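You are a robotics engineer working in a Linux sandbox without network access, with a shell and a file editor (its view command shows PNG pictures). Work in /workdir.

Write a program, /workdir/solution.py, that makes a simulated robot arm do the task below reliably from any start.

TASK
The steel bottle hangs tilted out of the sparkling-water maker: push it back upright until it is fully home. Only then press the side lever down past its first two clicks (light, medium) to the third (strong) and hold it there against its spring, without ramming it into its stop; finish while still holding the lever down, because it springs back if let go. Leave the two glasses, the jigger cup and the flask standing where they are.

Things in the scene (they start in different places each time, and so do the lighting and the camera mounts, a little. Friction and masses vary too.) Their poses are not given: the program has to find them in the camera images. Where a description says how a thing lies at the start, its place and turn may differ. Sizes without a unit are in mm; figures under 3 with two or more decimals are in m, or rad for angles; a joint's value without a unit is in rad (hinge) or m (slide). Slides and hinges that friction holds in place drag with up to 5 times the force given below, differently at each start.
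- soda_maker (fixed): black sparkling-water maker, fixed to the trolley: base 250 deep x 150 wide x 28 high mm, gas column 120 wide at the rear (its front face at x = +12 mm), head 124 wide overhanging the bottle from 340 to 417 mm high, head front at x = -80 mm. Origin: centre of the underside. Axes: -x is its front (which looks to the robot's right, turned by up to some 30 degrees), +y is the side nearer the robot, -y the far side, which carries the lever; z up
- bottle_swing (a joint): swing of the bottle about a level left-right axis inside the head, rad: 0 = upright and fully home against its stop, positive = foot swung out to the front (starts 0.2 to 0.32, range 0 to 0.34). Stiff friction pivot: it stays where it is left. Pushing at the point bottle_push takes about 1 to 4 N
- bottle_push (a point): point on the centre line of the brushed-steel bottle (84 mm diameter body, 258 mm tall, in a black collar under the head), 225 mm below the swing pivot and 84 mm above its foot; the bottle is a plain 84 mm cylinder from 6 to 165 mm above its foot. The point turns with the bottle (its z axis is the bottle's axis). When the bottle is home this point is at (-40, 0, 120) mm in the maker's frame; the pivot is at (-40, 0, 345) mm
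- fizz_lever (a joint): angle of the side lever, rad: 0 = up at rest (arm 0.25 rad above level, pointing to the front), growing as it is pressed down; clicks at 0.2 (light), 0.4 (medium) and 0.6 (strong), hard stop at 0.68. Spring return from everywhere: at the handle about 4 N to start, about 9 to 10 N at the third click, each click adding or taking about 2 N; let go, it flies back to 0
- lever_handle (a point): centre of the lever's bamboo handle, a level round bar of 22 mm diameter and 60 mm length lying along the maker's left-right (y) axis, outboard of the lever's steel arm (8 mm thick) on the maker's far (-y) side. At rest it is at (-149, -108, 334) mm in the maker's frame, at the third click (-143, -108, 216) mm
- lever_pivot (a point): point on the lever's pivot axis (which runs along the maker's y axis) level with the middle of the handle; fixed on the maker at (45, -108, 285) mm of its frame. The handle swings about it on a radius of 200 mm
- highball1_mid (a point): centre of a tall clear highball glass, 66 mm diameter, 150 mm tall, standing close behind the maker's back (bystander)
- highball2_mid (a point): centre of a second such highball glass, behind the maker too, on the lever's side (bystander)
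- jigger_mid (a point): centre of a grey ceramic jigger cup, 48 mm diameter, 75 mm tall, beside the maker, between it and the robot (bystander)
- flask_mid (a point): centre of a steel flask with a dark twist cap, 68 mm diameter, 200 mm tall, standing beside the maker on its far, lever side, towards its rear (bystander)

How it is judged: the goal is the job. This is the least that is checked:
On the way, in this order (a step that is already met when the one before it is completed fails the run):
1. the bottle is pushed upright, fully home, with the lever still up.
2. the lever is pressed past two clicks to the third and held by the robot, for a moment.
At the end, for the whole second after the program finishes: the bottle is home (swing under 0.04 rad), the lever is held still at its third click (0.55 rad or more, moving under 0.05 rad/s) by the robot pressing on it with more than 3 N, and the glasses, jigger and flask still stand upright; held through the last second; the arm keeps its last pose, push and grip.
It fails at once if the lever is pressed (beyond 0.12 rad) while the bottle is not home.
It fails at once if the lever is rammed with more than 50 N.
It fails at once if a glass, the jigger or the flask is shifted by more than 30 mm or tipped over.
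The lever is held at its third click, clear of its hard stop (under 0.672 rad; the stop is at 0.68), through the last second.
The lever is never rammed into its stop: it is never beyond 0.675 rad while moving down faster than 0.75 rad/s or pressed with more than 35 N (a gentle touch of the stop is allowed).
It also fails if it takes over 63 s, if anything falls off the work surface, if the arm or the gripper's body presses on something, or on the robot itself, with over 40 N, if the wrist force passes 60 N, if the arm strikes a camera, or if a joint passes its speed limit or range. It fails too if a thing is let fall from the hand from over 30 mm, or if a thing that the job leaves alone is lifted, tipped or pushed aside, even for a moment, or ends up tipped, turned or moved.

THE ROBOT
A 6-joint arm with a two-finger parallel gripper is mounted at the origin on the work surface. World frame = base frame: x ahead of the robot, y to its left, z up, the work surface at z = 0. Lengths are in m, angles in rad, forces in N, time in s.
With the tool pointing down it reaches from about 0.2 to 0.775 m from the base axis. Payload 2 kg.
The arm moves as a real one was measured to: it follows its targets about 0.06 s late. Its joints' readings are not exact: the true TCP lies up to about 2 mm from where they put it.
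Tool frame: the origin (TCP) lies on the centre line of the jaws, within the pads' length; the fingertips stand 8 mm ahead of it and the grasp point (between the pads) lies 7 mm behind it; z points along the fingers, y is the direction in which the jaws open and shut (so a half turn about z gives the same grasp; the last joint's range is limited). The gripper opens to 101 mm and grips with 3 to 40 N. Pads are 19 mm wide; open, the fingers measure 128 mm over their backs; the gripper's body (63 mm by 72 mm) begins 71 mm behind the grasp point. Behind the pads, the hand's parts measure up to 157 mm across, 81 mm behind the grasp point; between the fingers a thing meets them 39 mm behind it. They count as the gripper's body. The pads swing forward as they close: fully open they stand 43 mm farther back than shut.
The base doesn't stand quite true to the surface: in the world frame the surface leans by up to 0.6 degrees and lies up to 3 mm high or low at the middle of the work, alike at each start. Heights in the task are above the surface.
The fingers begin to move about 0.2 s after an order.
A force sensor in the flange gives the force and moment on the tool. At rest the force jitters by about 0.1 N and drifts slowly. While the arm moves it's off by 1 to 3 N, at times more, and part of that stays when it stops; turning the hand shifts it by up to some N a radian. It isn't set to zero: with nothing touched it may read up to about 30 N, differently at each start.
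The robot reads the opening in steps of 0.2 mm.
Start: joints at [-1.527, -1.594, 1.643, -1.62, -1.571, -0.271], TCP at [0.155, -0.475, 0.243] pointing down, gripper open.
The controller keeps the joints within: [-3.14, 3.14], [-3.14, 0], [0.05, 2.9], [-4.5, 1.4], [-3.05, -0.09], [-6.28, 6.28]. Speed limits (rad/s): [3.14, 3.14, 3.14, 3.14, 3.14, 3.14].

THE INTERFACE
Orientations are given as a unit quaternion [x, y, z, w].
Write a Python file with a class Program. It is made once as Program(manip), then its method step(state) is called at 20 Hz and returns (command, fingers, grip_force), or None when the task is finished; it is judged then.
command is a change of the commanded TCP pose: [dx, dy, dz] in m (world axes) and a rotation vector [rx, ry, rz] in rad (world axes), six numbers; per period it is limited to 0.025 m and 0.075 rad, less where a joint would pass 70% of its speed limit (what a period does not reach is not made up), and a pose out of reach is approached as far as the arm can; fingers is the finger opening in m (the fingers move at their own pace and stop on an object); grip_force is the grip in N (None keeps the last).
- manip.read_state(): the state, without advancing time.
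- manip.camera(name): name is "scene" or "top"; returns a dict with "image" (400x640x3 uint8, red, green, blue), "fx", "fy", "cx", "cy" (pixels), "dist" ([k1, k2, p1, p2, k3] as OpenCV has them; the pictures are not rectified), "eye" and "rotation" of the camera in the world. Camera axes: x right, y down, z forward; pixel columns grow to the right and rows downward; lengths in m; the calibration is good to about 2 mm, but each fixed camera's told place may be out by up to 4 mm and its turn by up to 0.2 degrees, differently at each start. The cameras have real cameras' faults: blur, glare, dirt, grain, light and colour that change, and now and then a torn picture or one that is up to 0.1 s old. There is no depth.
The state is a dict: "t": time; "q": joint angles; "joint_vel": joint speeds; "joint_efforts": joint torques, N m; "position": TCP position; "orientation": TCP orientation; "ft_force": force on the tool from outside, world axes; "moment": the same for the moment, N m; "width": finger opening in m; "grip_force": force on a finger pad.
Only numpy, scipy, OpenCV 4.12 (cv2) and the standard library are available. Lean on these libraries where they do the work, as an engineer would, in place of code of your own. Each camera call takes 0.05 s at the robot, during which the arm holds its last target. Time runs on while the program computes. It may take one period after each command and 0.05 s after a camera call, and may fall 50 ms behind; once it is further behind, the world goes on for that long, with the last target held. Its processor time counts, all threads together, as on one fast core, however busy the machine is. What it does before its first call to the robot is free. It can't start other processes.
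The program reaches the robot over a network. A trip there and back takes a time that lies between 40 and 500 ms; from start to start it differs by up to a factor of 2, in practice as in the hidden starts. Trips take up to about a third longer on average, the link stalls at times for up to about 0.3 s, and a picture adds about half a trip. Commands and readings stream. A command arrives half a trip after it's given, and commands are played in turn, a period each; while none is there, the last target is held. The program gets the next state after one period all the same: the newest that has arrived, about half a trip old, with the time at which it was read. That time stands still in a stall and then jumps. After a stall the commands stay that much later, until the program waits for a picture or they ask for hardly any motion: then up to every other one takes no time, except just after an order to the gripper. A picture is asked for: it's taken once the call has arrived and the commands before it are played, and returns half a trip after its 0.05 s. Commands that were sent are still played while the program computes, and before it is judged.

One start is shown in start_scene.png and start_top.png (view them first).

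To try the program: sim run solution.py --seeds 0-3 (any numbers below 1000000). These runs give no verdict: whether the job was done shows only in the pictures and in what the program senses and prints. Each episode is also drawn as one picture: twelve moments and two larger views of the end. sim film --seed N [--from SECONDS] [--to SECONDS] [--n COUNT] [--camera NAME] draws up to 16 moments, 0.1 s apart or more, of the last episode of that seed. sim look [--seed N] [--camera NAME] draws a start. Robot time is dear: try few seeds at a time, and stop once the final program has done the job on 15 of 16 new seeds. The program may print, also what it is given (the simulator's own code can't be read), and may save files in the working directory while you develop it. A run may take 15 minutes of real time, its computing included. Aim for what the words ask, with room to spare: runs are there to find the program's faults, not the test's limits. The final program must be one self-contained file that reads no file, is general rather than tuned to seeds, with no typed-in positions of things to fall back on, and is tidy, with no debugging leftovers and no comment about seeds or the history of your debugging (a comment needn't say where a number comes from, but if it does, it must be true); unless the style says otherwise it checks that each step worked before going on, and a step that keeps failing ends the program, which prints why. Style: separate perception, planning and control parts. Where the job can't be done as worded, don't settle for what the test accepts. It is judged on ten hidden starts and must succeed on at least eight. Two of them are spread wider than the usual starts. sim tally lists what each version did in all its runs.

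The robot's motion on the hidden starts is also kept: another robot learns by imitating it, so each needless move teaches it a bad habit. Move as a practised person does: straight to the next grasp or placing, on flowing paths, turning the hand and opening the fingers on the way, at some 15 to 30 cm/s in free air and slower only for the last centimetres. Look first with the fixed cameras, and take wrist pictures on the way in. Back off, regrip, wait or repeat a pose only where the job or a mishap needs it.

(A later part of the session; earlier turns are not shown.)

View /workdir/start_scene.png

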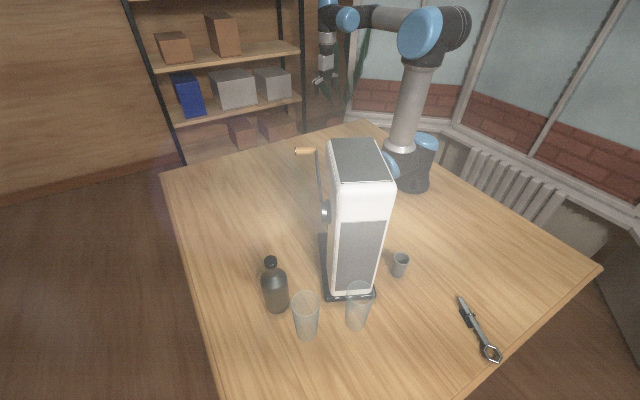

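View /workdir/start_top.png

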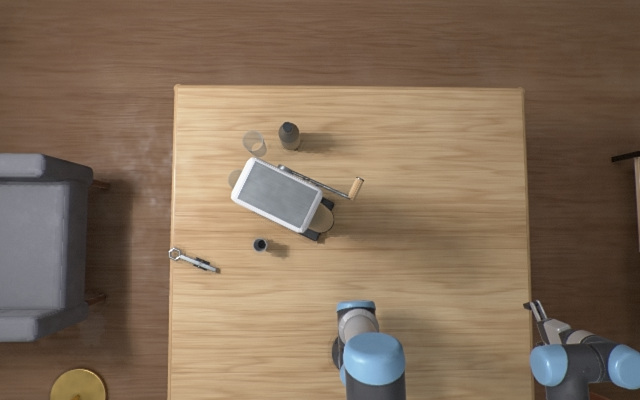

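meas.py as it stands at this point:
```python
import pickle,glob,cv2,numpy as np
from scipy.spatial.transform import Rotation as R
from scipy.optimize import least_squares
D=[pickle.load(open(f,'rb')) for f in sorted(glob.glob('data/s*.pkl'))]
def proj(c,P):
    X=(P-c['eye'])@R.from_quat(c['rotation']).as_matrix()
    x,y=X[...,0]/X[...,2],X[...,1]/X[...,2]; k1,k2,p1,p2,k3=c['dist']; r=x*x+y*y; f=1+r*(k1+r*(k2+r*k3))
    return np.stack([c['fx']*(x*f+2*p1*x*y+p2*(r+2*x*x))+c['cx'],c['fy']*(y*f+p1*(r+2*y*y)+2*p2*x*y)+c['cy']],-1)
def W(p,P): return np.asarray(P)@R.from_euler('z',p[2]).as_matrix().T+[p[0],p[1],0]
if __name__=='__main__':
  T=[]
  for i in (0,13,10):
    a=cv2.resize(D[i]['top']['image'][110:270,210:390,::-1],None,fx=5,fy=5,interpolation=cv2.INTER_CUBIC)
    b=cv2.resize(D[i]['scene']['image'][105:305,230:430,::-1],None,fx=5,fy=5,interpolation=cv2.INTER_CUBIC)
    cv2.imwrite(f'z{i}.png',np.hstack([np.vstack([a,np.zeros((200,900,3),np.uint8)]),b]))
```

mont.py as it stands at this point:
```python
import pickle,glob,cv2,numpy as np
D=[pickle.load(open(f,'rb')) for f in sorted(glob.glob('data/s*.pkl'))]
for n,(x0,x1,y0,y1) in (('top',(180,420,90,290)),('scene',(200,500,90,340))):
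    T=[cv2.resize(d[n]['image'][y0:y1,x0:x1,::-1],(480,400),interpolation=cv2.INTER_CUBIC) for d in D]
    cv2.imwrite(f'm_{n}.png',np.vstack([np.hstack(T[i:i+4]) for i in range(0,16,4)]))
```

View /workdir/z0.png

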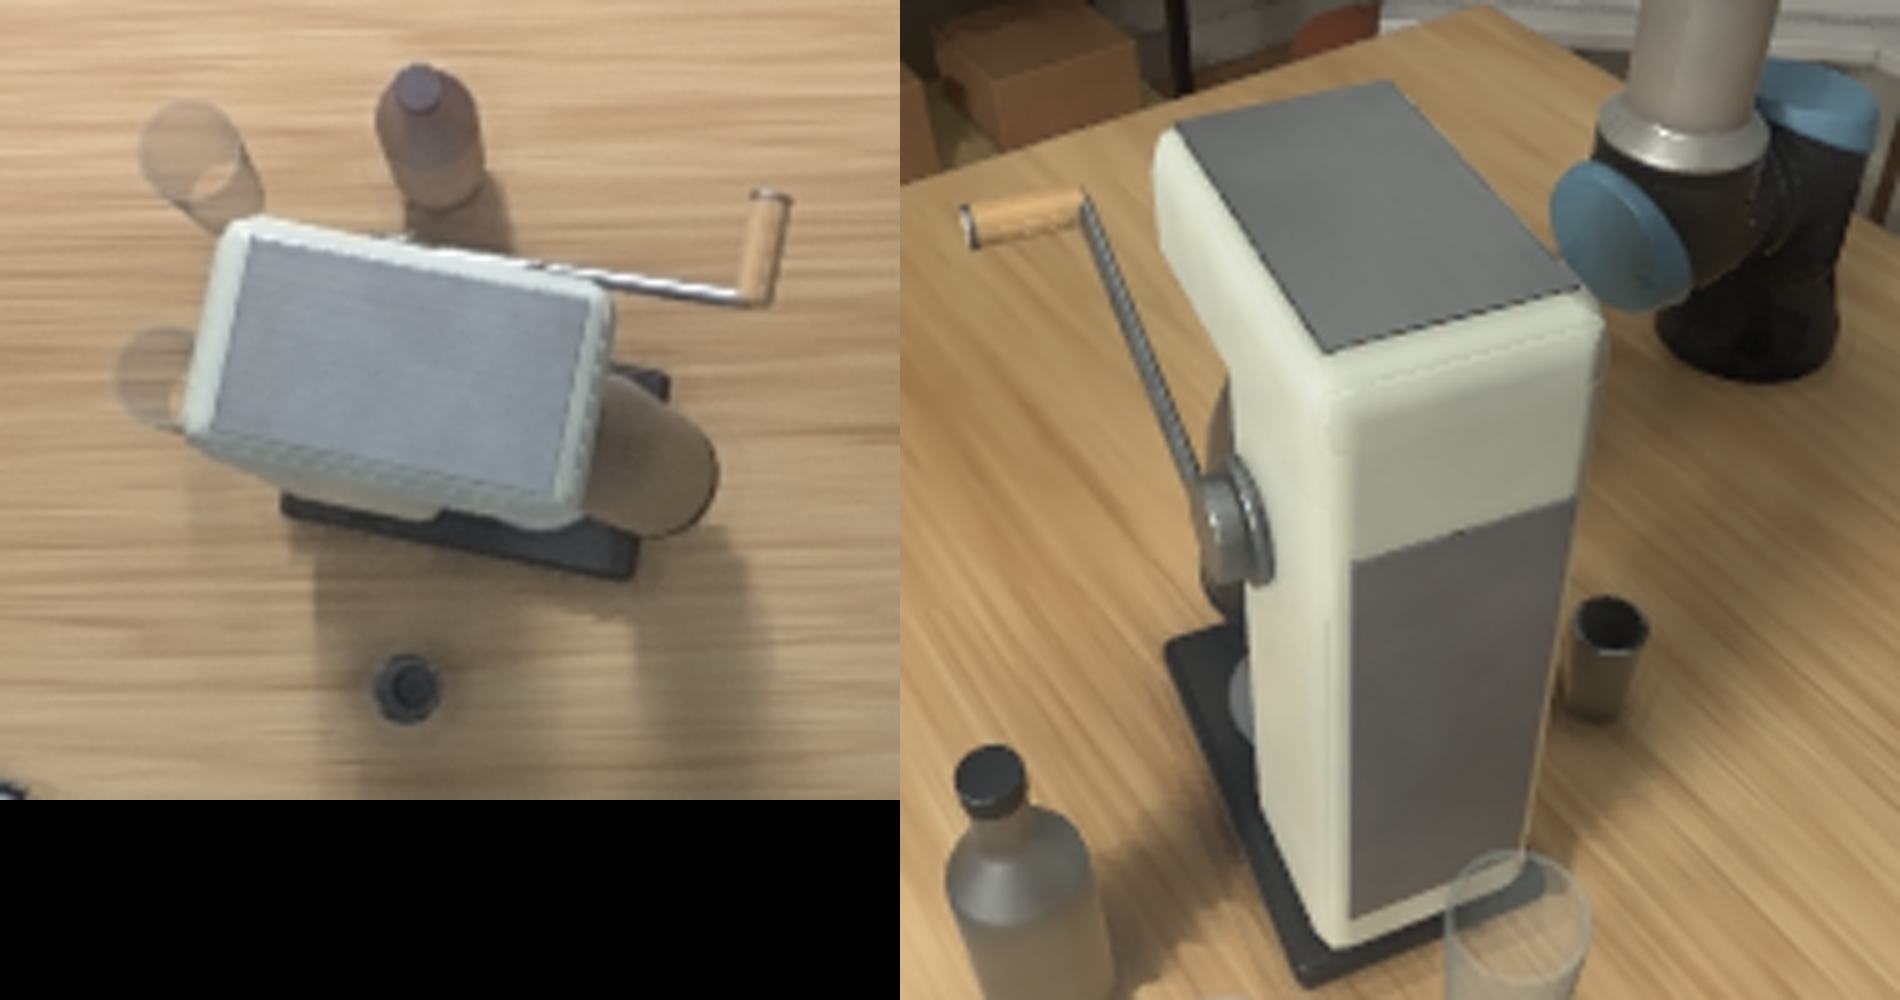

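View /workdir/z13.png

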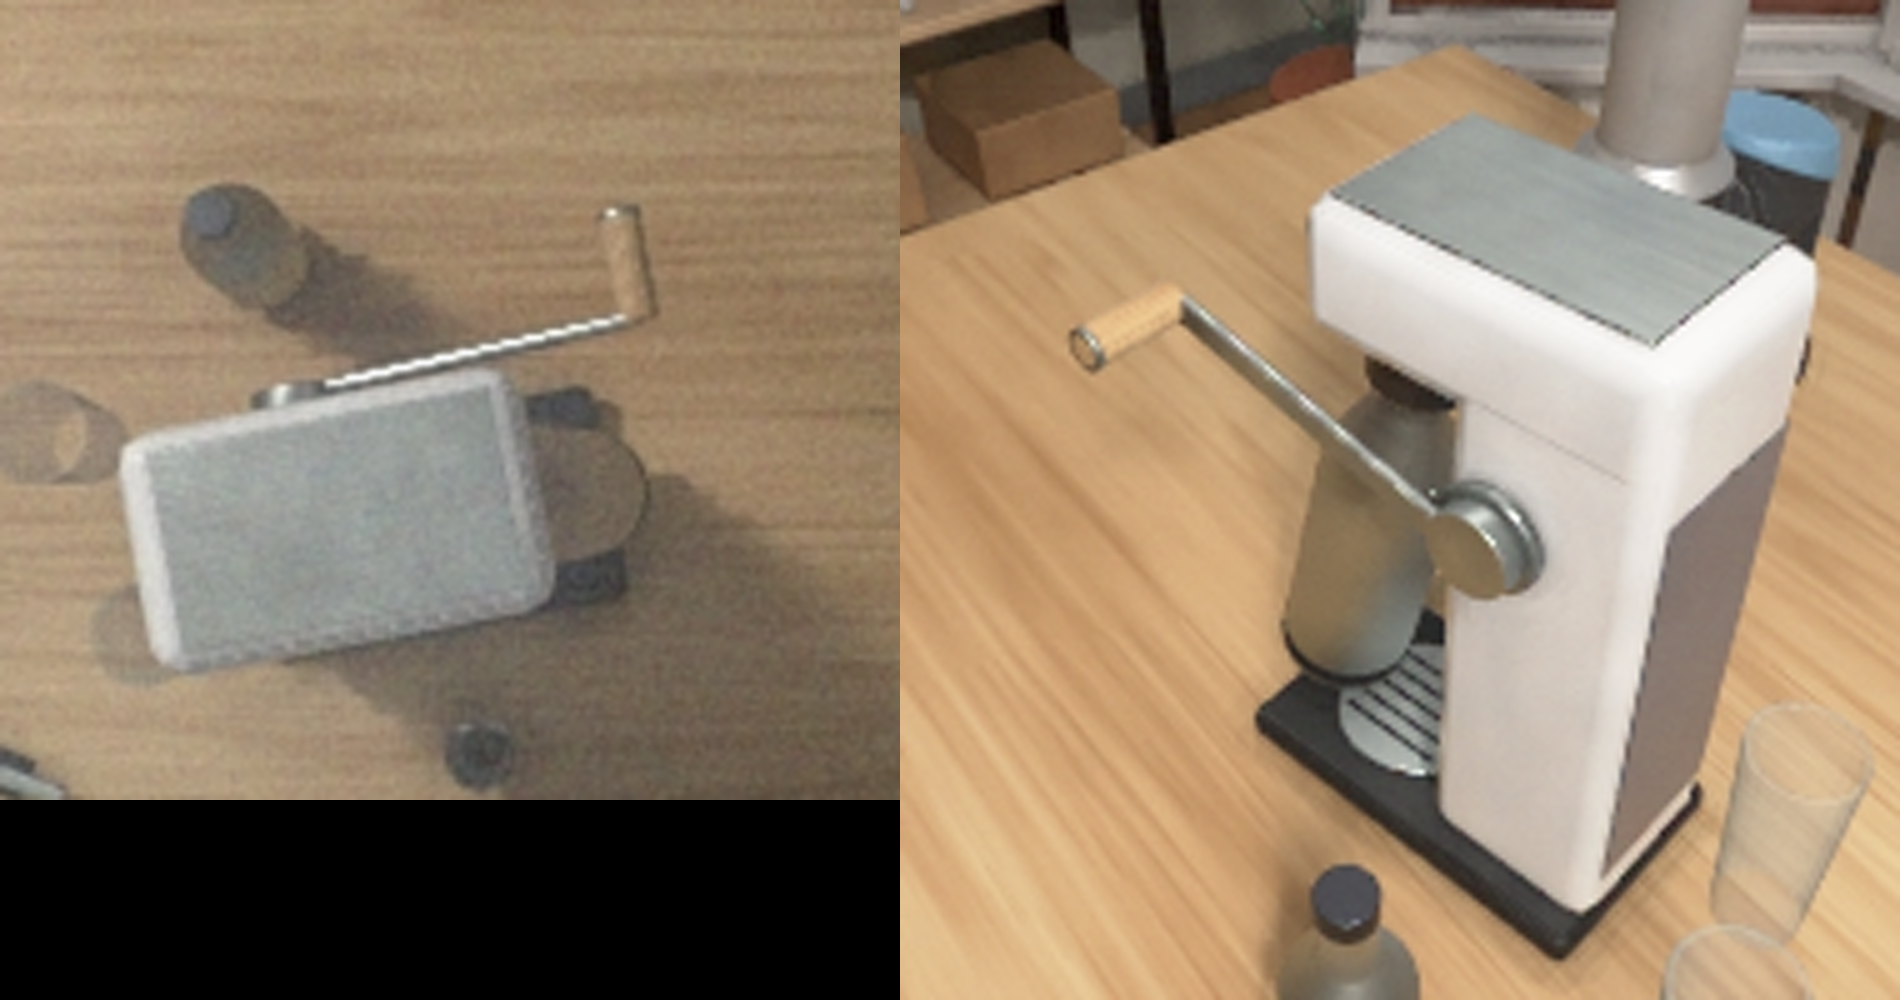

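```bash
cd /workdir; cat > meas2.py <<'E'
from meas import *
def t(u,v): return ('top',np.array([210+(u+.5)/5-.5,110+(v+.5)/5-.5]))
def s(u,v): return ('scene',np.array([230+(u-900+.5)/5-.5,105+(v+.5)/5-.5]))
# params: x0,x1,hw,zt, xr,hr,z0,z1
def pts(m):
    x0,x1,hw,zt,xr,hr,z0,z1=m
    return dict(ff=(x0,-hw,zt),fn=(x0,hw,zt),rf=(x1,-hw,zt),rn=(x1,hw,zt),btf=(xr,-hr,z1),btn=(xr,hr,z1),bbf=(xr,-hr,z0),bbn=(xr,hr,z0),h=(-.1488,-.108,.3345),
     Bfn=(-.123,.073,.02),Bff=(-.123,-.073,.026),Brf=(.123,-.073,.003))
O={0:[('ff',t(590,297)),('fn',t(553,489)),('rf',t(251,236)),('rn',t(214,428)),('h',t(764,250)),('Bfn',t(634,579)),('Bff',t(668,374)),
 ('ff',s(1175,125)),('fn',s(1390,80)),('rf',s(1327,352)),('rn',s(1580,287)),('btf',s(1351,564)),('btn',s(1576,496)),('bbf',s(1351,921)),('h',s(1028,216)),('Bff',s(1165,645)),('Brf',s(1305,988))],
13:[('ff',t(488,385)),('fn',t(526,577)),('rf',t(144,453)),('rn',t(182,645)),('h',t(628,265)),('Bfn',t(626,594)),('Bff',t(587,387)),
 ('ff',s(1332,192)),('fn',s(1470,113)),('rf',s(1655,343)),('rn',s(1787,240)),('btf',s(1669,533)),('btn',s(1787,424)),('bbf',s(1603,878)),('bbn',s(1700,768)),('h',s(1132,322)),('Bff',s(1256,712)),('Brf',s(1560,960))]}
def f(v):
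    P=pts(v[6:]); r=[]
    for j,i in enumerate(O):
        for k,(c,uv) in O[i]: r+=list(proj(D[i][c],W(v[3*j:3*j+3],P[k]))-uv)
    return np.array(r)
o=least_squares(f,[.45,.2,1.4,.45,.2,1.7,-.07,.1,.05,.417,.12,.045,.04,.33])
print(o.x.round(4),o.fun.round(1))
E
python3 meas2.py
```

```text
[ 0.5402  0.1816  1.3493  0.4694  0.2141  1.7535 -0.0659  0.1037  0.0485
  0.4144  0.1253  0.0475  0.0748  0.3299] [ 0.5 -0.  -0.   0.3  0.7 -1.4 -0.3 -1.4  0.3 -1.5 -0.4 -0.9  1.3 -1.6
  1.5 -1.9  0.9 -0.6  1.1 -1.   1.1 -0.1  1.  -0.3  1.2  0.2 -0.8 -0.5
 -0.4 -1.6 -0.8 -1.3 -1.2  2.7 -0.1  2.  -0.1  2.6  0.7  1.7  0.4  2.3
 -0.4  0.4  0.2  0.1 -0.1 -0.2 -0.5  0.5 -0.4  1.1 -0.3  0.9 -0.8  1.2
  0.3  0.1 -0.   0.3 -0.6 -0.2 -0.8  0.3 -1.4  1.  -1.7  0.5 -0.9  3.1]
```

```bash
cd /workdir; cat > perc.py <<'E'
import cv2
import numpy as np
from scipy.optimize import least_squares
from scipy.spatial.transform import Rotation

HEAD_X, HEAD_HALF_WIDTH, HEAD_RIM_Z = (-0.080, 0.120), 0.062, 0.403
LID_X, LID_HALF_WIDTH, LID_Z = (-0.066, 0.104), 0.0485, 0.417
PANEL_X, PANEL_HALF_WIDTH, PANEL_Z = 0.123, 0.0475, (0.075, 0.330)
HANDLE=np.array([-.1488,-.108,.3345]); HANDLE_RADIUS=.011

def unit(v):
    return v / np.linalg.norm(v, axis=-1, keepdims=True)

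class Frame:
    """The maker's frame in the world: a place and a turn about the vertical."""

    def __init__(self, x, y, z, yaw):
        self.values = np.array([x, y, z, yaw])
        self.origin, self.yaw = self.values[:3], yaw
        c, s = np.cos(yaw), np.sin(yaw)
        self.axes = np.array([[c, -s, 0.0], [s, c, 0.0], [0.0, 0.0, 1.0]])

    def to_world(self, points):
        return np.asarray(points) @ self.axes.T + self.origin

    def to_local(self, points):
        return (np.asarray(points) - self.origin) @ self.axes

class View:
    """A picture with its calibration."""

    def __init__(self, shot):
        self.shot = shot
        self.eye = np.asarray(shot["eye"], float)
        self.axes = Rotation.from_quat(shot["rotation"]).as_matrix()
        lab = cv2.cvtColor(shot["image"], cv2.COLOR_RGB2YCrCb).astype(np.float32)
        self.image = cv2.GaussianBlur(lab * np.float32([1, 2, 2]), (0, 0), 0.6)

    def project(self, points):
        p = (points - self.eye) @ self.axes
        x, y = p[..., 0] / p[..., 2], p[..., 1] / p[..., 2]
        k1, k2, p1, p2, k3 = self.shot["dist"]
        r2 = x * x + y * y
        radial = 1 + r2 * (k1 + r2 * (k2 + r2 * k3))
        u = x * radial + 2 * p1 * x * y + p2 * (r2 + 2 * x * x)
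        v = y * radial + 2 * p2 * x * y + p1 * (r2 + 2 * y * y)
        return np.stack([self.shot["fx"] * u + self.shot["cx"], self.shot["fy"] * v + self.shot["cy"]], -1)

    def sample(self, pixels):
        flat = pixels.reshape(len(pixels), -1, 2).astype(np.float32)
        colours = cv2.remap(self.image, flat, None, cv2.INTER_LINEAR, borderMode=cv2.BORDER_REPLICATE)
        return colours.reshape(pixels.shape[:-1] + (3,))

def head_candidates(view, count=3):
    cell, size = 0.003, 240
    centre = view.eye[:2]
    ticks = (np.arange(size) - (size - 1) / 2) * cell
    gx, gy = np.meshgrid(ticks + centre[0], ticks + centre[1])
    plan = view.sample(view.project(np.dstack([gx, gy, np.full_like(gx, LID_Z)])))
    middle = ((size - 1) / 2,) * 2
    found = []
    for yaw in np.radians(np.arange(20, 161, 4)):
        turned = cv2.warpAffine(plan, cv2.getRotationMatrix2D(middle, np.degrees(yaw), 1), (size, size), borderMode=cv2.BORDER_REPLICATE)
        score = 0
        for axis, run, halves in ((1, (1, 27), (np.ptp(LID_X) / 2, np.ptp(HEAD_X) / 2)), (0, (45, 1), (LID_HALF_WIDTH, HEAD_HALF_WIDTH))):
            slope = cv2.blur(cv2.Sobel(turned, -1, axis, 1 - axis, ksize=1), run)
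            edge = cv2.log(cv2.transform(slope * slope, np.ones((1, 3))) + 16)
            edge = cv2.dilate(edge, np.ones((1,3) if axis else (3,1),np.uint8))+edge
            for half in halves:
                n = round(half / cell)
                score = score + np.roll(edge, n, axis) + np.roll(edge, -n, axis)
        _, best, _, (col, row) = cv2.minMaxLoc(score)
        origin = Frame(*centre, 0, yaw).to_world([ticks[col] - np.mean(LID_X), ticks[row], 0])
        found.append((best, Frame(*origin, yaw)))
    found.sort(key=lambda f: -f[0])
    return found

def rectangle(a,b,c,d): return [(a,b),(b,c),(c,d),(d,a)]
def model_edges(name, eye):
    def level(xs, w, z): return rectangle((xs[0],-w,z),(xs[1],-w,z),(xs[1],w,z),(xs[0],w,z))
    E = level(LID_X, LID_HALF_WIDTH, LID_Z)
    if name=='top': E += level(HEAD_X, HEAD_HALF_WIDTH, HEAD_RIM_Z)
    else:
        x,w,(lo,hi)=PANEL_X,PANEL_HALF_WIDTH,PANEL_Z
        E += rectangle((x,-w,lo),(x,w,lo),(x,w,hi),(x,-w,hi))
    bar=np.array([0,.03,0]); side=HANDLE_RADIUS*unit(np.cross(bar,eye-HANDLE))
    E += [(HANDLE+s*side-bar,HANDLE+s*side+bar) for s in (1,-1)]
    P=[]
    for (a,b) in np.array(E):
        n=max(2,round(np.linalg.norm(b-a)/.03))
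        k=a+np.linspace(.1,.9,n+1)[:,None]*(b-a)
        P+=list(zip(k[:-1],k[1:]))
    return np.array(P)

STEP=.25
def edge_profiles(view, pieces, reach):
    ends = view.project(pieces)
    along = ends[:,1]-ends[:,0]
    normal = unit(along[:, ::-1]*[1,-1])
    mid = view.project(pieces.mean(1))
    offsets = np.arange(-reach-2*STEP, reach+2.5*STEP, STEP)
    px = mid[:,None,None]+offsets[None,:,None,None]*normal[:,None,None]+np.linspace(-.5,.5,9)[None,None,:,None]*along[:,None,None]
    prof = view.sample(px).mean(2)
    return mid, normal, offsets[2:-2], np.linalg.norm(prof[:,4:]-prof[:,:-4],axis=-1)

def fit(view,name,frame):
    pieces = model_edges(name, frame.to_local(view.eye)); centres=pieces.mean(1); rows=np.arange(len(pieces))
    def linearise(frame,reach):
        mid,normal,offsets,strength=edge_profiles(view,frame.to_world(pieces),reach)
        J=np.stack([((view.project(Frame(*(frame.values+1e-4*e)).to_world(centres))-mid)*normal).sum(1)/1e-4 for e in np.eye(4)],1)
        return J,offsets,strength
    J,offsets,strength=linearise(frame,16)
    sp=np.arange(-7,8)*.002 if name=='scene' else np.arange(-4,5)*.0015
    grid=np.stack(np.meshgrid(sp,sp,np.arange(-3,4)*.0025 if name=='scene' else [0],np.arange(-2,3)*(.012 if name=='scene' else .018)),-1).reshape(-1,4)
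    idx=np.clip(np.rint((grid@J.T-offsets[0])/STEP).astype(int),0,len(offsets)-1)
    frame=Frame(*(frame.values+grid[np.log(strength+2)[rows,idx].sum(1).argmax()]))
    for reach in (2,1.5):
        J,offsets,strength=linearise(frame,reach)
        k=strength.argmax(1); peak=strength[rows,k]; seen=(k>0)&(k<len(offsets)-1)&(peak>3)
        w=seen*np.sqrt(np.minimum(peak/12,1))
        o=least_squares(lambda d:np.append(w*(J@d-offsets[k])/.4,(frame.origin[2]+d[2])/(.004 if name=='scene' else .001)),np.zeros(4),loss='soft_l1',x_scale=.001)
        frame=Frame(*(frame.values+o.x))
    res=offsets[k]-J@o.x
    mid,normal,*_=edge_profiles(view,frame.to_world(pieces),1)
    return frame,np.mean(seen&(abs(res)<.8)),(mid+normal*res[:,None],normal,w)
E
cat > tp.py <<'E'
import time,pickle,glob
from perc import *
np.set_printoptions(suppress=True,linewidth=200)
D=[pickle.load(open(f,'rb')) for f in sorted(glob.glob('data/s*.pkl'))]
T={'top':[],'scene':[]};DD=[]
for i,d in enumerate(D):
    t=time.process_time(); V={n:View(d[n]) for n in T}
    c=head_candidates(V['top']); t1=time.process_time()
    a,qa,_=fit(V['top'],'top',c[0][1]); b,qb,_=fit(V['scene'],'scene',a); DD.append((b.values-a.values)*1000)
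    far=[s for s,f in c if np.linalg.norm(f.origin-c[0][1].origin)>.03]
    print(i,'%.1f %.1f'%(c[0][0],far[0]),a.values.round(3),DD[-1].round(1),'%.2f %.2f  t %.2f %.2f'%(qa,qb,t1-t,time.process_time()-t1))
    for n,f in (('top',a),('scene',b)):
        im=cv2.resize(d[n]['image'][...,::-1],None,fx=2,fy=2,interpolation=cv2.INTER_CUBIC)
        px=(V[n].project(f.to_world(model_edges(n,f.to_local(V[n].eye)).mean(1)))*2+.5)
        for p in px: cv2.circle(im,tuple(int(v*16) for v in p),20,(0,0,255),-1,cv2.LINE_AA,4)
        T[n].append(cv2.getRectSubPix(im,(300,400 if n=='scene' else 220),tuple(px.mean(0))))
print(np.mean(DD,0),np.std(DD,0))
cv2.imwrite('fit.png',np.vstack([np.hstack(T[n][i:i+6]) for i in (4,10) for n in T]))
E
python3 tp.py
```

View /workdir/fit.png

```text
0 109.1 83.7 [0.537 0.183 0.001 1.361] [ 8.6  1.  -1.7 18. ] 0.77 0.70  t 0.14 0.08
1 110.7 91.4 [0.592 0.147 0.002 1.038] [-2.1  1.7  1.  25.3] 0.80 0.84  t 0.33 0.06
2 112.7 82.7 [ 0.598  0.065 -0.     1.397] [ 2.5 10.4  1.8 44.4] 0.52 0.82  t 0.36 0.06
3 109.0 82.6 [ 0.475  0.195 -0.     1.741] [ 8.9 12.4  4.6 -0.8] 0.68 0.64  t 0.34 0.06
4 114.7 95.4 [0.489 0.15  0.    1.178] [ 9.3  8.2  6.3 35.9] 0.75 0.82  t 0.34 0.07
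5 121.7 82.6 [0.468 0.233 0.    1.714] [12.   7.6  5.9  6. ] 0.89 0.59  t 0.34 0.06
6 112.9 80.0 [0.548 0.183 0.001 1.481] [12.6  9.6  6.8 25.3] 0.68 0.77  t 0.34 0.07
7 118.0 97.7 [0.553 0.22  0.001 1.04 ] [ 4.2  6.2  1.2 13.3] 0.73 0.84  t 0.35 0.06
8 106.6 91.2 [ 0.483  0.086 -0.     1.677] [ 0.4 10.5  3.1 17.3] 0.82 0.77  t 0.35 0.07
9 100.1 82.4 [0.466 0.126 0.    1.196] [10.6  8.3  4.1 24.8] 0.61 0.93  t 0.37 0.07
10 122.6 92.7 [0.528 0.13  0.    1.117] [ 5.2  9.8  2.7 16. ] 0.77 1.00  t 0.33 0.05
11 91.7 87.1 [ 0.505  0.113 -0.     1.136] [ 9.8  6.5  3.3 21. ] 0.59 0.89  t 0.37 0.06
12 109.7 86.1 [0.461 0.284 0.    1.5  ] [5.9 5.1 1.3 4.4] 0.80 0.68  t 0.37 0.05
13 97.4 76.8 [0.473 0.213 0.005 1.754] [ 3.4  8.   0.8 -3.3] 0.77 0.66  t 0.36 0.07
14 112.0 85.5 [0.535 0.177 0.    1.357] [ 9.1  5.6  1.3 20.9] 0.64 0.86  t 0.36 0.08
15 100.2 85.2 [0.529 0.231 0.    0.987] [-0.8  0.8 -0.4  6.1] 0.70 0.89  t 0.33 0.08
[ 6.22451126  6.97548274  2.62502134 17.16671391] [ 4.44705292  3.3659746   2.36126976 12.45047628]
```

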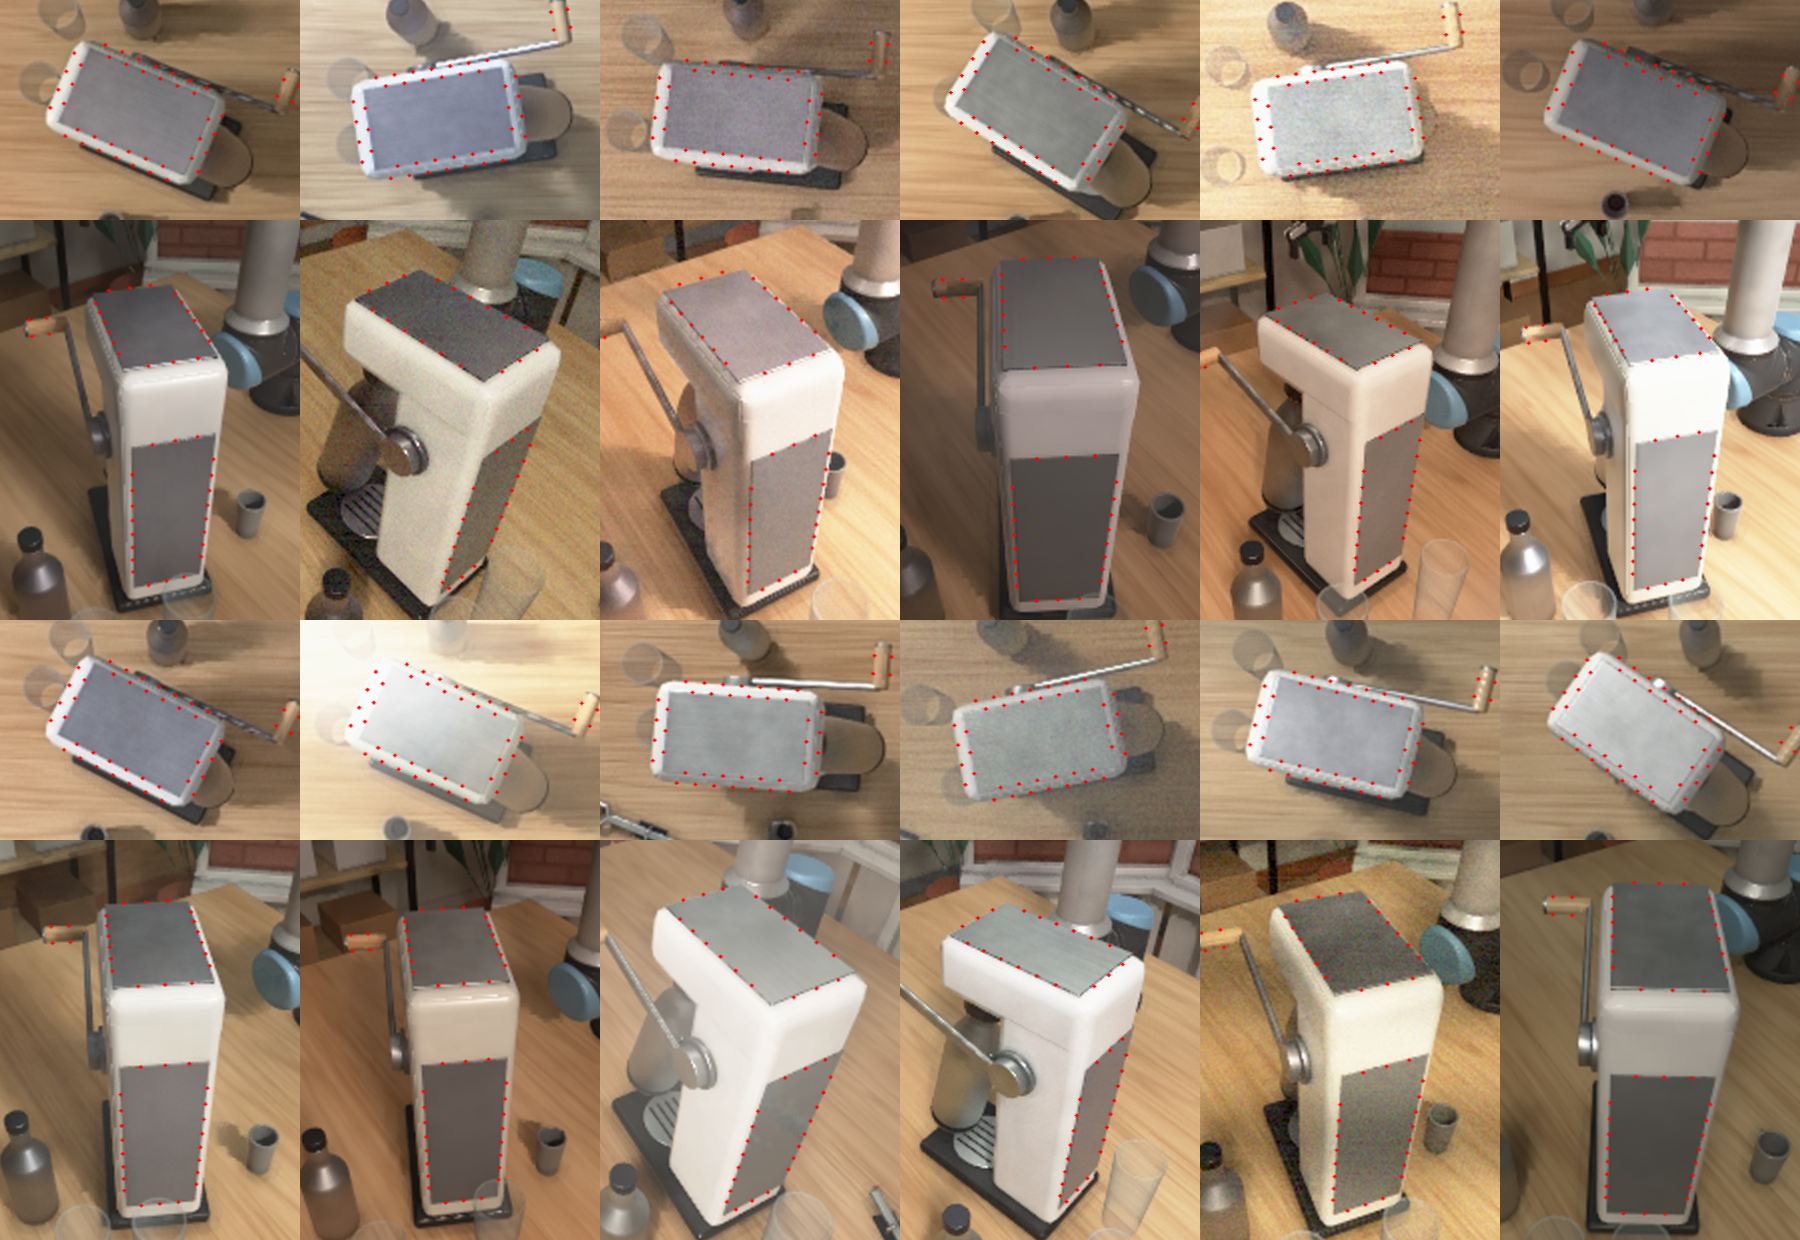

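```bash
cd /workdir; cat > cal.py <<'E'
import time,pickle,glob
import perc
from perc import *
np.set_printoptions(suppress=True,linewidth=200)
D=[pickle.load(open(f,'rb')) for f in sorted(glob.glob('data/s*.pkl'))]
V=[{n:View(d[n]) for n in ('top','scene')} for d in D]
C=[head_candidates(v['top'])[0][1] for v in V]
TILT=np.eye(3)
oi=Frame.__init__
def ni(s,*a): oi(s,*a); s.axes=TILT@s.axes
Frame.__init__=ni
perc.round=lambda x:int(x+.1) if x>4 else int(x+.5)
def setm(m):
    global TILT
    m=m/1000
    perc.HEAD_X=m[0:2];perc.HEAD_HALF_WIDTH=m[2];perc.HEAD_RIM_Z=m[3];perc.LID_X=m[4:6];perc.LID_HALF_WIDTH=m[6];perc.LID_Z=m[7]
    perc.PANEL_X=m[8];perc.PANEL_HALF_WIDTH=m[9];perc.PANEL_Z=m[10:12];TILT=Rotation.from_rotvec([m[12],m[13],0]).as_matrix()
m0=np.array([-80,122,62,403,-66,104,48.5,417,123,47.5,75,330,0,0,0.]); m=m0.copy()
sg=np.array([1,10,1,5,10,10,10,1,10,10,10,10,6,6,3])
for it in range(5):
    setm(m); O=[];x=[];dd=[];Q=[]
    for v,c in zip(V,C):
        a,qa,oa=fit(v['top'],'top',c); b,qb,ob=fit(v['scene'],'scene',a); O.append((oa,ob)); dd.append((b.values-a.values)*1e3);Q.append((qa,qb))
        x+=list(a.values[[0,1,3]]*1000)+[0]*6
    print(np.mean(dd,0).round(1),np.std(dd,0).round(1),np.mean(Q,0))
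    def f(p):
        setm(p[:15]); r=[(p[:15]-m0)/sg]
        for v,o,q in zip(V,O,p[15:].reshape(-1,9)/1000):
            for n,(px,nr,w),e in zip(('top','scene'),o,(q[3:6],q[6:9])):
                F=Frame(q[0]+e[0],q[1]+e[1],p[14]/1000+e[2],q[2])
                r.append(w*((v[n].project(F.to_world(model_edges(n,F.to_local(v[n].eye)).mean(1)))-px)*nr).sum(1)/.4); r.append(e/.003)
        return np.concatenate(r)
    p=np.r_[m,x]; r=f(p); J=np.stack([(f(p+.01*e)-r)/.01 for e in np.eye(len(p))],1)
    o=least_squares(lambda d:r+J@d,0*p,jac=lambda d:J,loss='soft_l1'); m=(p+o.x)[:15]; print(m.round(1))
print(np.sqrt(np.diag(np.linalg.inv(J.T@J)))[:15].round(1))
E
OMP_NUM_THREADS=1 python3 cal.py
```

```text
[ 5.3  6.6  2.3 15.7] [ 3.9  2.8  2.  13.5] [0.759375   0.80654762]
[-80.  126.6  62.6 391.9 -65.2 105.   50.1 417.3 124.5  48.2  67.2 331.   -1.2  14.2  -3. ]
[-3.   1.7 -1.3 -4.7] [ 5.3  3.4  2.4 19.1] [0.5953125  0.92261905]
[-80.6 127.4  63.1 385.3 -65.5 104.4  50.6 417.4 124.4  48.4  65.5 331.   -3.   14.9  -2. ]
[-4.7  0.3 -2.4  1.2] [ 5.2  4.3  2.4 16.2] [0.55059524 0.91964286]
[-80.6 127.7  63.1 383.7 -65.6 104.3  50.7 417.3 124.3  48.4  64.5 330.9  -3.3  16.1  -1.8]
[-5.7  0.3 -2.7 -4.2] [ 4.6  3.4  2.4 17.7] [0.51488095 0.91964286]
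[-81.  127.9  63.2 379.8 -66.  103.8  50.6 417.2 124.   48.3  65.3 331.3  -3.9  15.7  -1.5]
[-4.5  1.2 -2.3 -6.9] [ 4.4  2.5  2.2 20.8] [0.55059524 0.91964286]
[-81.3 128.   63.6 378.7 -66.4 103.7  50.8 417.  123.9  48.4  64.5 330.9  -3.8  15.2  -1.7]
[0.3 0.5 0.2 1.4 0.3 0.4 0.1 0.3 0.5 0.1 1.1 0.6 1.1 0.9 1. ]
```

```bash
cd /workdir; python3 - <<'E'
s=open('perc.py').read()
a=s.index('def rectangle'); b=s.index('STEP=.25')
s=s[:a]+'''
HEAD_R=.014; BASE_R=.004
def rectangle(a,b,c,d): return [(a,b),(b,c),(c,d),(d,a)]
def rod_edge(a,b,radius,outward,eye):
    side=unit(np.cross(b-a,eye-a))*radius
    side*=np.sign(side@outward)
    return a+side,b+side
def box_outline(low,high,radius,eye):
    low,high=np.add(low,radius),np.subtract(high,radius)
    E=[]
    for axis in (0,1):
        for sign,face in ((-1,low[axis]),(1,high[axis])):
            a,b=low.copy(),high.copy()
            a[axis]=b[axis]=face
            a[2]=b[2]=low[2] if sign*(eye[axis]-face)>radius else high[2]
            E.append(rod_edge(a,b,radius,sign*np.eye(3)[axis],eye))
    return E
def model_edges(name, eye, keep=None):
    def level(xs, w, z): return rectangle((xs[0],-w,z),(xs[1],-w,z),(xs[1],w,z),(xs[0],w,z))
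    E = level(LID_X, LID_HALF_WIDTH, LID_Z); N=[6,3,6,3]
    head=((HEAD_X[0],-HEAD_HALF_WIDTH,.34),(HEAD_X[1],HEAD_HALF_WIDTH,.417))
    if name=='top': E += box_outline(*head,HEAD_R,eye); N+=[3,3,6,6]
    else:
        x,w,(lo,hi)=PANEL_X,PANEL_HALF_WIDTH,PANEL_Z
        E += rectangle((x,-w,lo),(x,w,lo),(x,w,hi),(x,-w,hi)); N+=[3,8,3,8]
    E+=box_outline((-.125,-.075,0),(.125,.075,.028),BASE_R,eye); N+=[6,6,9,9]
    bar=np.array([0,.03,0]); side=HANDLE_RADIUS*unit(np.cross(bar,eye-HANDLE))
    E += [(HANDLE+s*side-bar,HANDLE+s*side+bar) for s in (1,-1)]; N+=[3,3]
    P=[]
    for (a,b),n in zip(np.array(E),N):
        k=a+np.linspace(.06,.94,n+1)[:,None]*(b-a)
        P+=list(zip(k[:-1],k[1:]))
    return np.array(P)
def visible(P,eye):
    c=P.mean(1); ray=unit(eye-c); ok=np.ones(len(c),bool)
    for box in (((-.08,-.062,.34),(.125,.062,.41)),((.012,-.06,.028),(.123,.06,.34)),((-.18,-.042,.04),(0,.042,.12))):
        t=(np.array(box)[:,None]+np.array([-.003,.003])[:,None,None]-c)/ray
        ok&=~((t.min(0).max(1)<t.max(0).min(1))&(t.min(0).max(1)>0))
    return ok|(c[:,2]>.03)

'''+s[b:]
s=s.replace("rows=np.arange(len(pieces))","rows=np.arange(len(pieces)); vis=visible(pieces,frame.to_local(view.eye))")
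s=s.replace("return J,offsets,strength","return J,offsets,strength*vis[:,None]").replace("np.mean(seen&(abs(res)<.8))","np.mean((seen&(abs(res)<.8))[vis])")
open('perc.py','w').write(s)
s=open('cal.py').read()
s=s.replace("perc.HEAD_RIM_Z=m[3]","perc.BASE_R=m[3]").replace("62,403,","62,4,").replace("75,330","66,331").replace("-80,122","-80,124")
s+='''
print(np.round(dd,1),np.round(Q,2).T)
r=f(p+o.x)[15:].reshape(len(V),-1)*.4; r[r==0]=np.nan; print(np.nanmedian(r,0).round(1)); print((p+o.x)[15:].reshape(-1,9).round(1))
'''
open('cal.py','w').write(s)
E
OMP_NUM_THREADS=1 python3 cal.py
```

```text
[-6.2 -1.5 -5.4 -7.2] [ 4.4  3.1  2.6 10.8] [0.76139242 0.70349007]
[-79.1 125.3  61.8  11.2 -65.  106.1  49.8 417.9 125.1  48.4  65.7 330.7   0.5   8.5  -5.6]
[-2.7 -1.8 -3.7 -0.5] [3.5 3.  2.  5.7] [0.7573667  0.87746207]
[-79.1 125.8  62.1  12.4 -64.7 106.7  50.4 417.6 126.1  48.3  67.7 330.9   1.1  11.   -5.8]
[-3.4 -1.4 -2.3 -3.1] [5.2 3.  2.5 7.7] [0.69515376 0.9248075 ]
[-79.3 125.4  62.2  12.5 -65.3 106.4  50.7 417.4 126.3  48.3  67.9 331.2   1.1  11.2  -5.3]
[-4.  -0.8 -2.  -3.7] [5.2 2.8 3.4 7.7] [0.68328408 0.92571641]
[-79.3 125.3  62.4  12.5 -65.3 106.3  50.9 417.2 126.2  48.3  67.8 331.1   1.2  11.3  -5. ]
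[-4.9 -0.5 -2.3 -6.5] [5.3 2.9 3.4 9.9] [0.65196281 0.92064188]
[-79.5 125.   62.5  12.4 -65.5 106.1  50.9 417.1 126.1  48.3  67.6 331.    0.7  11.3  -5. ]
[0.2 0.3 0.1 0.6 0.2 0.3 0.1 0.2 0.2 0.1 0.6 0.4 0.6 0.4 0.7]
[[  0.8  -6.3  -3.5  -6.7]
 [ -7.7  -4.5  -2.1   0. ]
 [ -8.3   0.1  -6.3  -4. ]
 [ -1.8   1.9  -1.4 -12.7]
 [ -8.2   3.6   8.    9.8]
 [ -9.6  -4.5   3.6   1.4]
 [  1.7   1.8  -2.1   2.2]
 [ -2.    1.8  -4.  -10. ]
 [-17.5  -0.9  -4.2 -17.2]
 [ -9.5   3.7  -2.   -6.6]
 [ -0.8   3.1  -2.4   1.1]
 [  1.4  -2.3  -3.7  -4.1]
 [ -1.3  -1.3  -3.7 -10.7]
 [ -6.8  -1.5  -2.7 -11.7]
 [  0.7  -2.2  -3.4  -0.1]
 [ -9.8  -1.3  -6.5 -34.8]] [[0.72 0.6  0.65 0.74 0.62 0.53 0.72 0.67 0.67 0.62 0.73 0.62 0.76 0.57 0.81 0.41]
 [0.9  0.92 0.97 0.97 0.92 0.89 0.79 0.9  0.95 0.89 1.   0.9  0.95 0.94 0.94 0.92]]
[ 0.  -0.  -0.2 -0.1  0.3  0.3  0.  -0.  -0.  -0.1 -0.1  0.1  0.1  0.1  0.  -0.1 -0.3 -0.2 -0.   0.  -0.  -0.   0.  -0.   0.3  0.1  0.  -0.2 -0.6 -0.6 -0.1 -0.1 -0.1 -0.1 -0.3 -0.1  nan  nan  nan
  nan  nan  0.1  nan  nan  nan  nan  nan  nan  0.1  0.3  nan  nan  nan  nan  nan  nan  nan  0.1  0.1  0.1  0.2  0.1  0.1  0.1  0.  -0.  -0.6 -0.1 -0.2  0.   0.1  0.1  0.3  0.1 -0.2  0.2  0.1  0.
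  0.   0.1  0.   0.   0.1  0.2  0.3 -0.1 -0.1 -0.1 -0.2 -0.1  0.2  0.2  0.2  0.   0.  -0.   0.   0.  -0.   0.   0.   0.   0.1  0.   0.   0.   0.1  0.   0.   0.   0.   0.  -0.   0.  -0.  -0.2  nan
  nan  nan  nan  nan  0.   0.1  0.1 -0.   0.   0.   0.1 -0.1 -0.1 -0.1 -0.2 -0.1 -0.2 -0.  -0.2  nan  nan  nan  0.9  nan  nan -0.  -0.5 -0.1 -0.1 -0.5 -0.3  0.2  0.3  0.4 -0.3 -0.1  0.2]
[[ 534.5  178.5 1358.3   -0.2    3.3   -4.     0.2   -3.3   -2.3]
 [ 584.9  143.  1047.6    4.1    2.4   -0.6   -4.1   -2.4    2.2]
 [ 592.6   63.7 1401.2    4.3   -0.3   -1.2   -4.3    0.3   -2.3]
 [ 470.2  195.3 1735.1    0.8   -0.7   -3.3   -0.8    0.7    1.2]
 [ 489.2  147.2 1185.9    4.4   -1.8   -7.2   -4.4    1.8    4. ]
 [ 468.7  231.3 1711.9    4.9    2.4   -6.    -4.9   -2.4    1.1]
 [ 546.1  182.  1473.5   -0.7   -0.7    2.9    0.7    0.7    2.7]
 [ 548.5  218.8 1040.     1.2   -0.5    0.3   -1.2    0.5    0.6]
 [ 478.9   84.2 1677.9    8.6    0.6   -2.1   -8.6   -0.6    0.4]
 [ 466.5  122.5 1195.8    4.9   -1.7   -1.6   -4.9    1.7    1.5]
 [ 523.2  130.1 1117.5    0.6   -1.4   -0.6   -0.6    1.4    1.7]
 [ 502.5  111.4 1135.4   -0.7    1.2    2.5    0.7   -1.2    1.3]
 [ 455.4  282.5 1500.7    0.7    1.2   -2.8   -0.7   -1.2   -0.5]
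 [ 466.1  212.  1746.3    3.3    1.     1.3   -3.3   -1.     2.5]
 [ 532.5  175.5 1357.1   -0.2    1.2   -1.4    0.2   -1.2   -0.3]
 [ 523.7  227.   979.5    5.1    1.2    1.3   -5.1   -1.2   -1.3]]
/workdir/cal.py:38: RuntimeWarning: All-NaN slice encountered
  r=f(p+o.x)[15:].reshape(len(V),-1)*.4; r[r==0]=np.nan; print(np.nanmedian(r,0).round(1)); print((p+o.x)[15:].reshape(-1,9).round(1))
```

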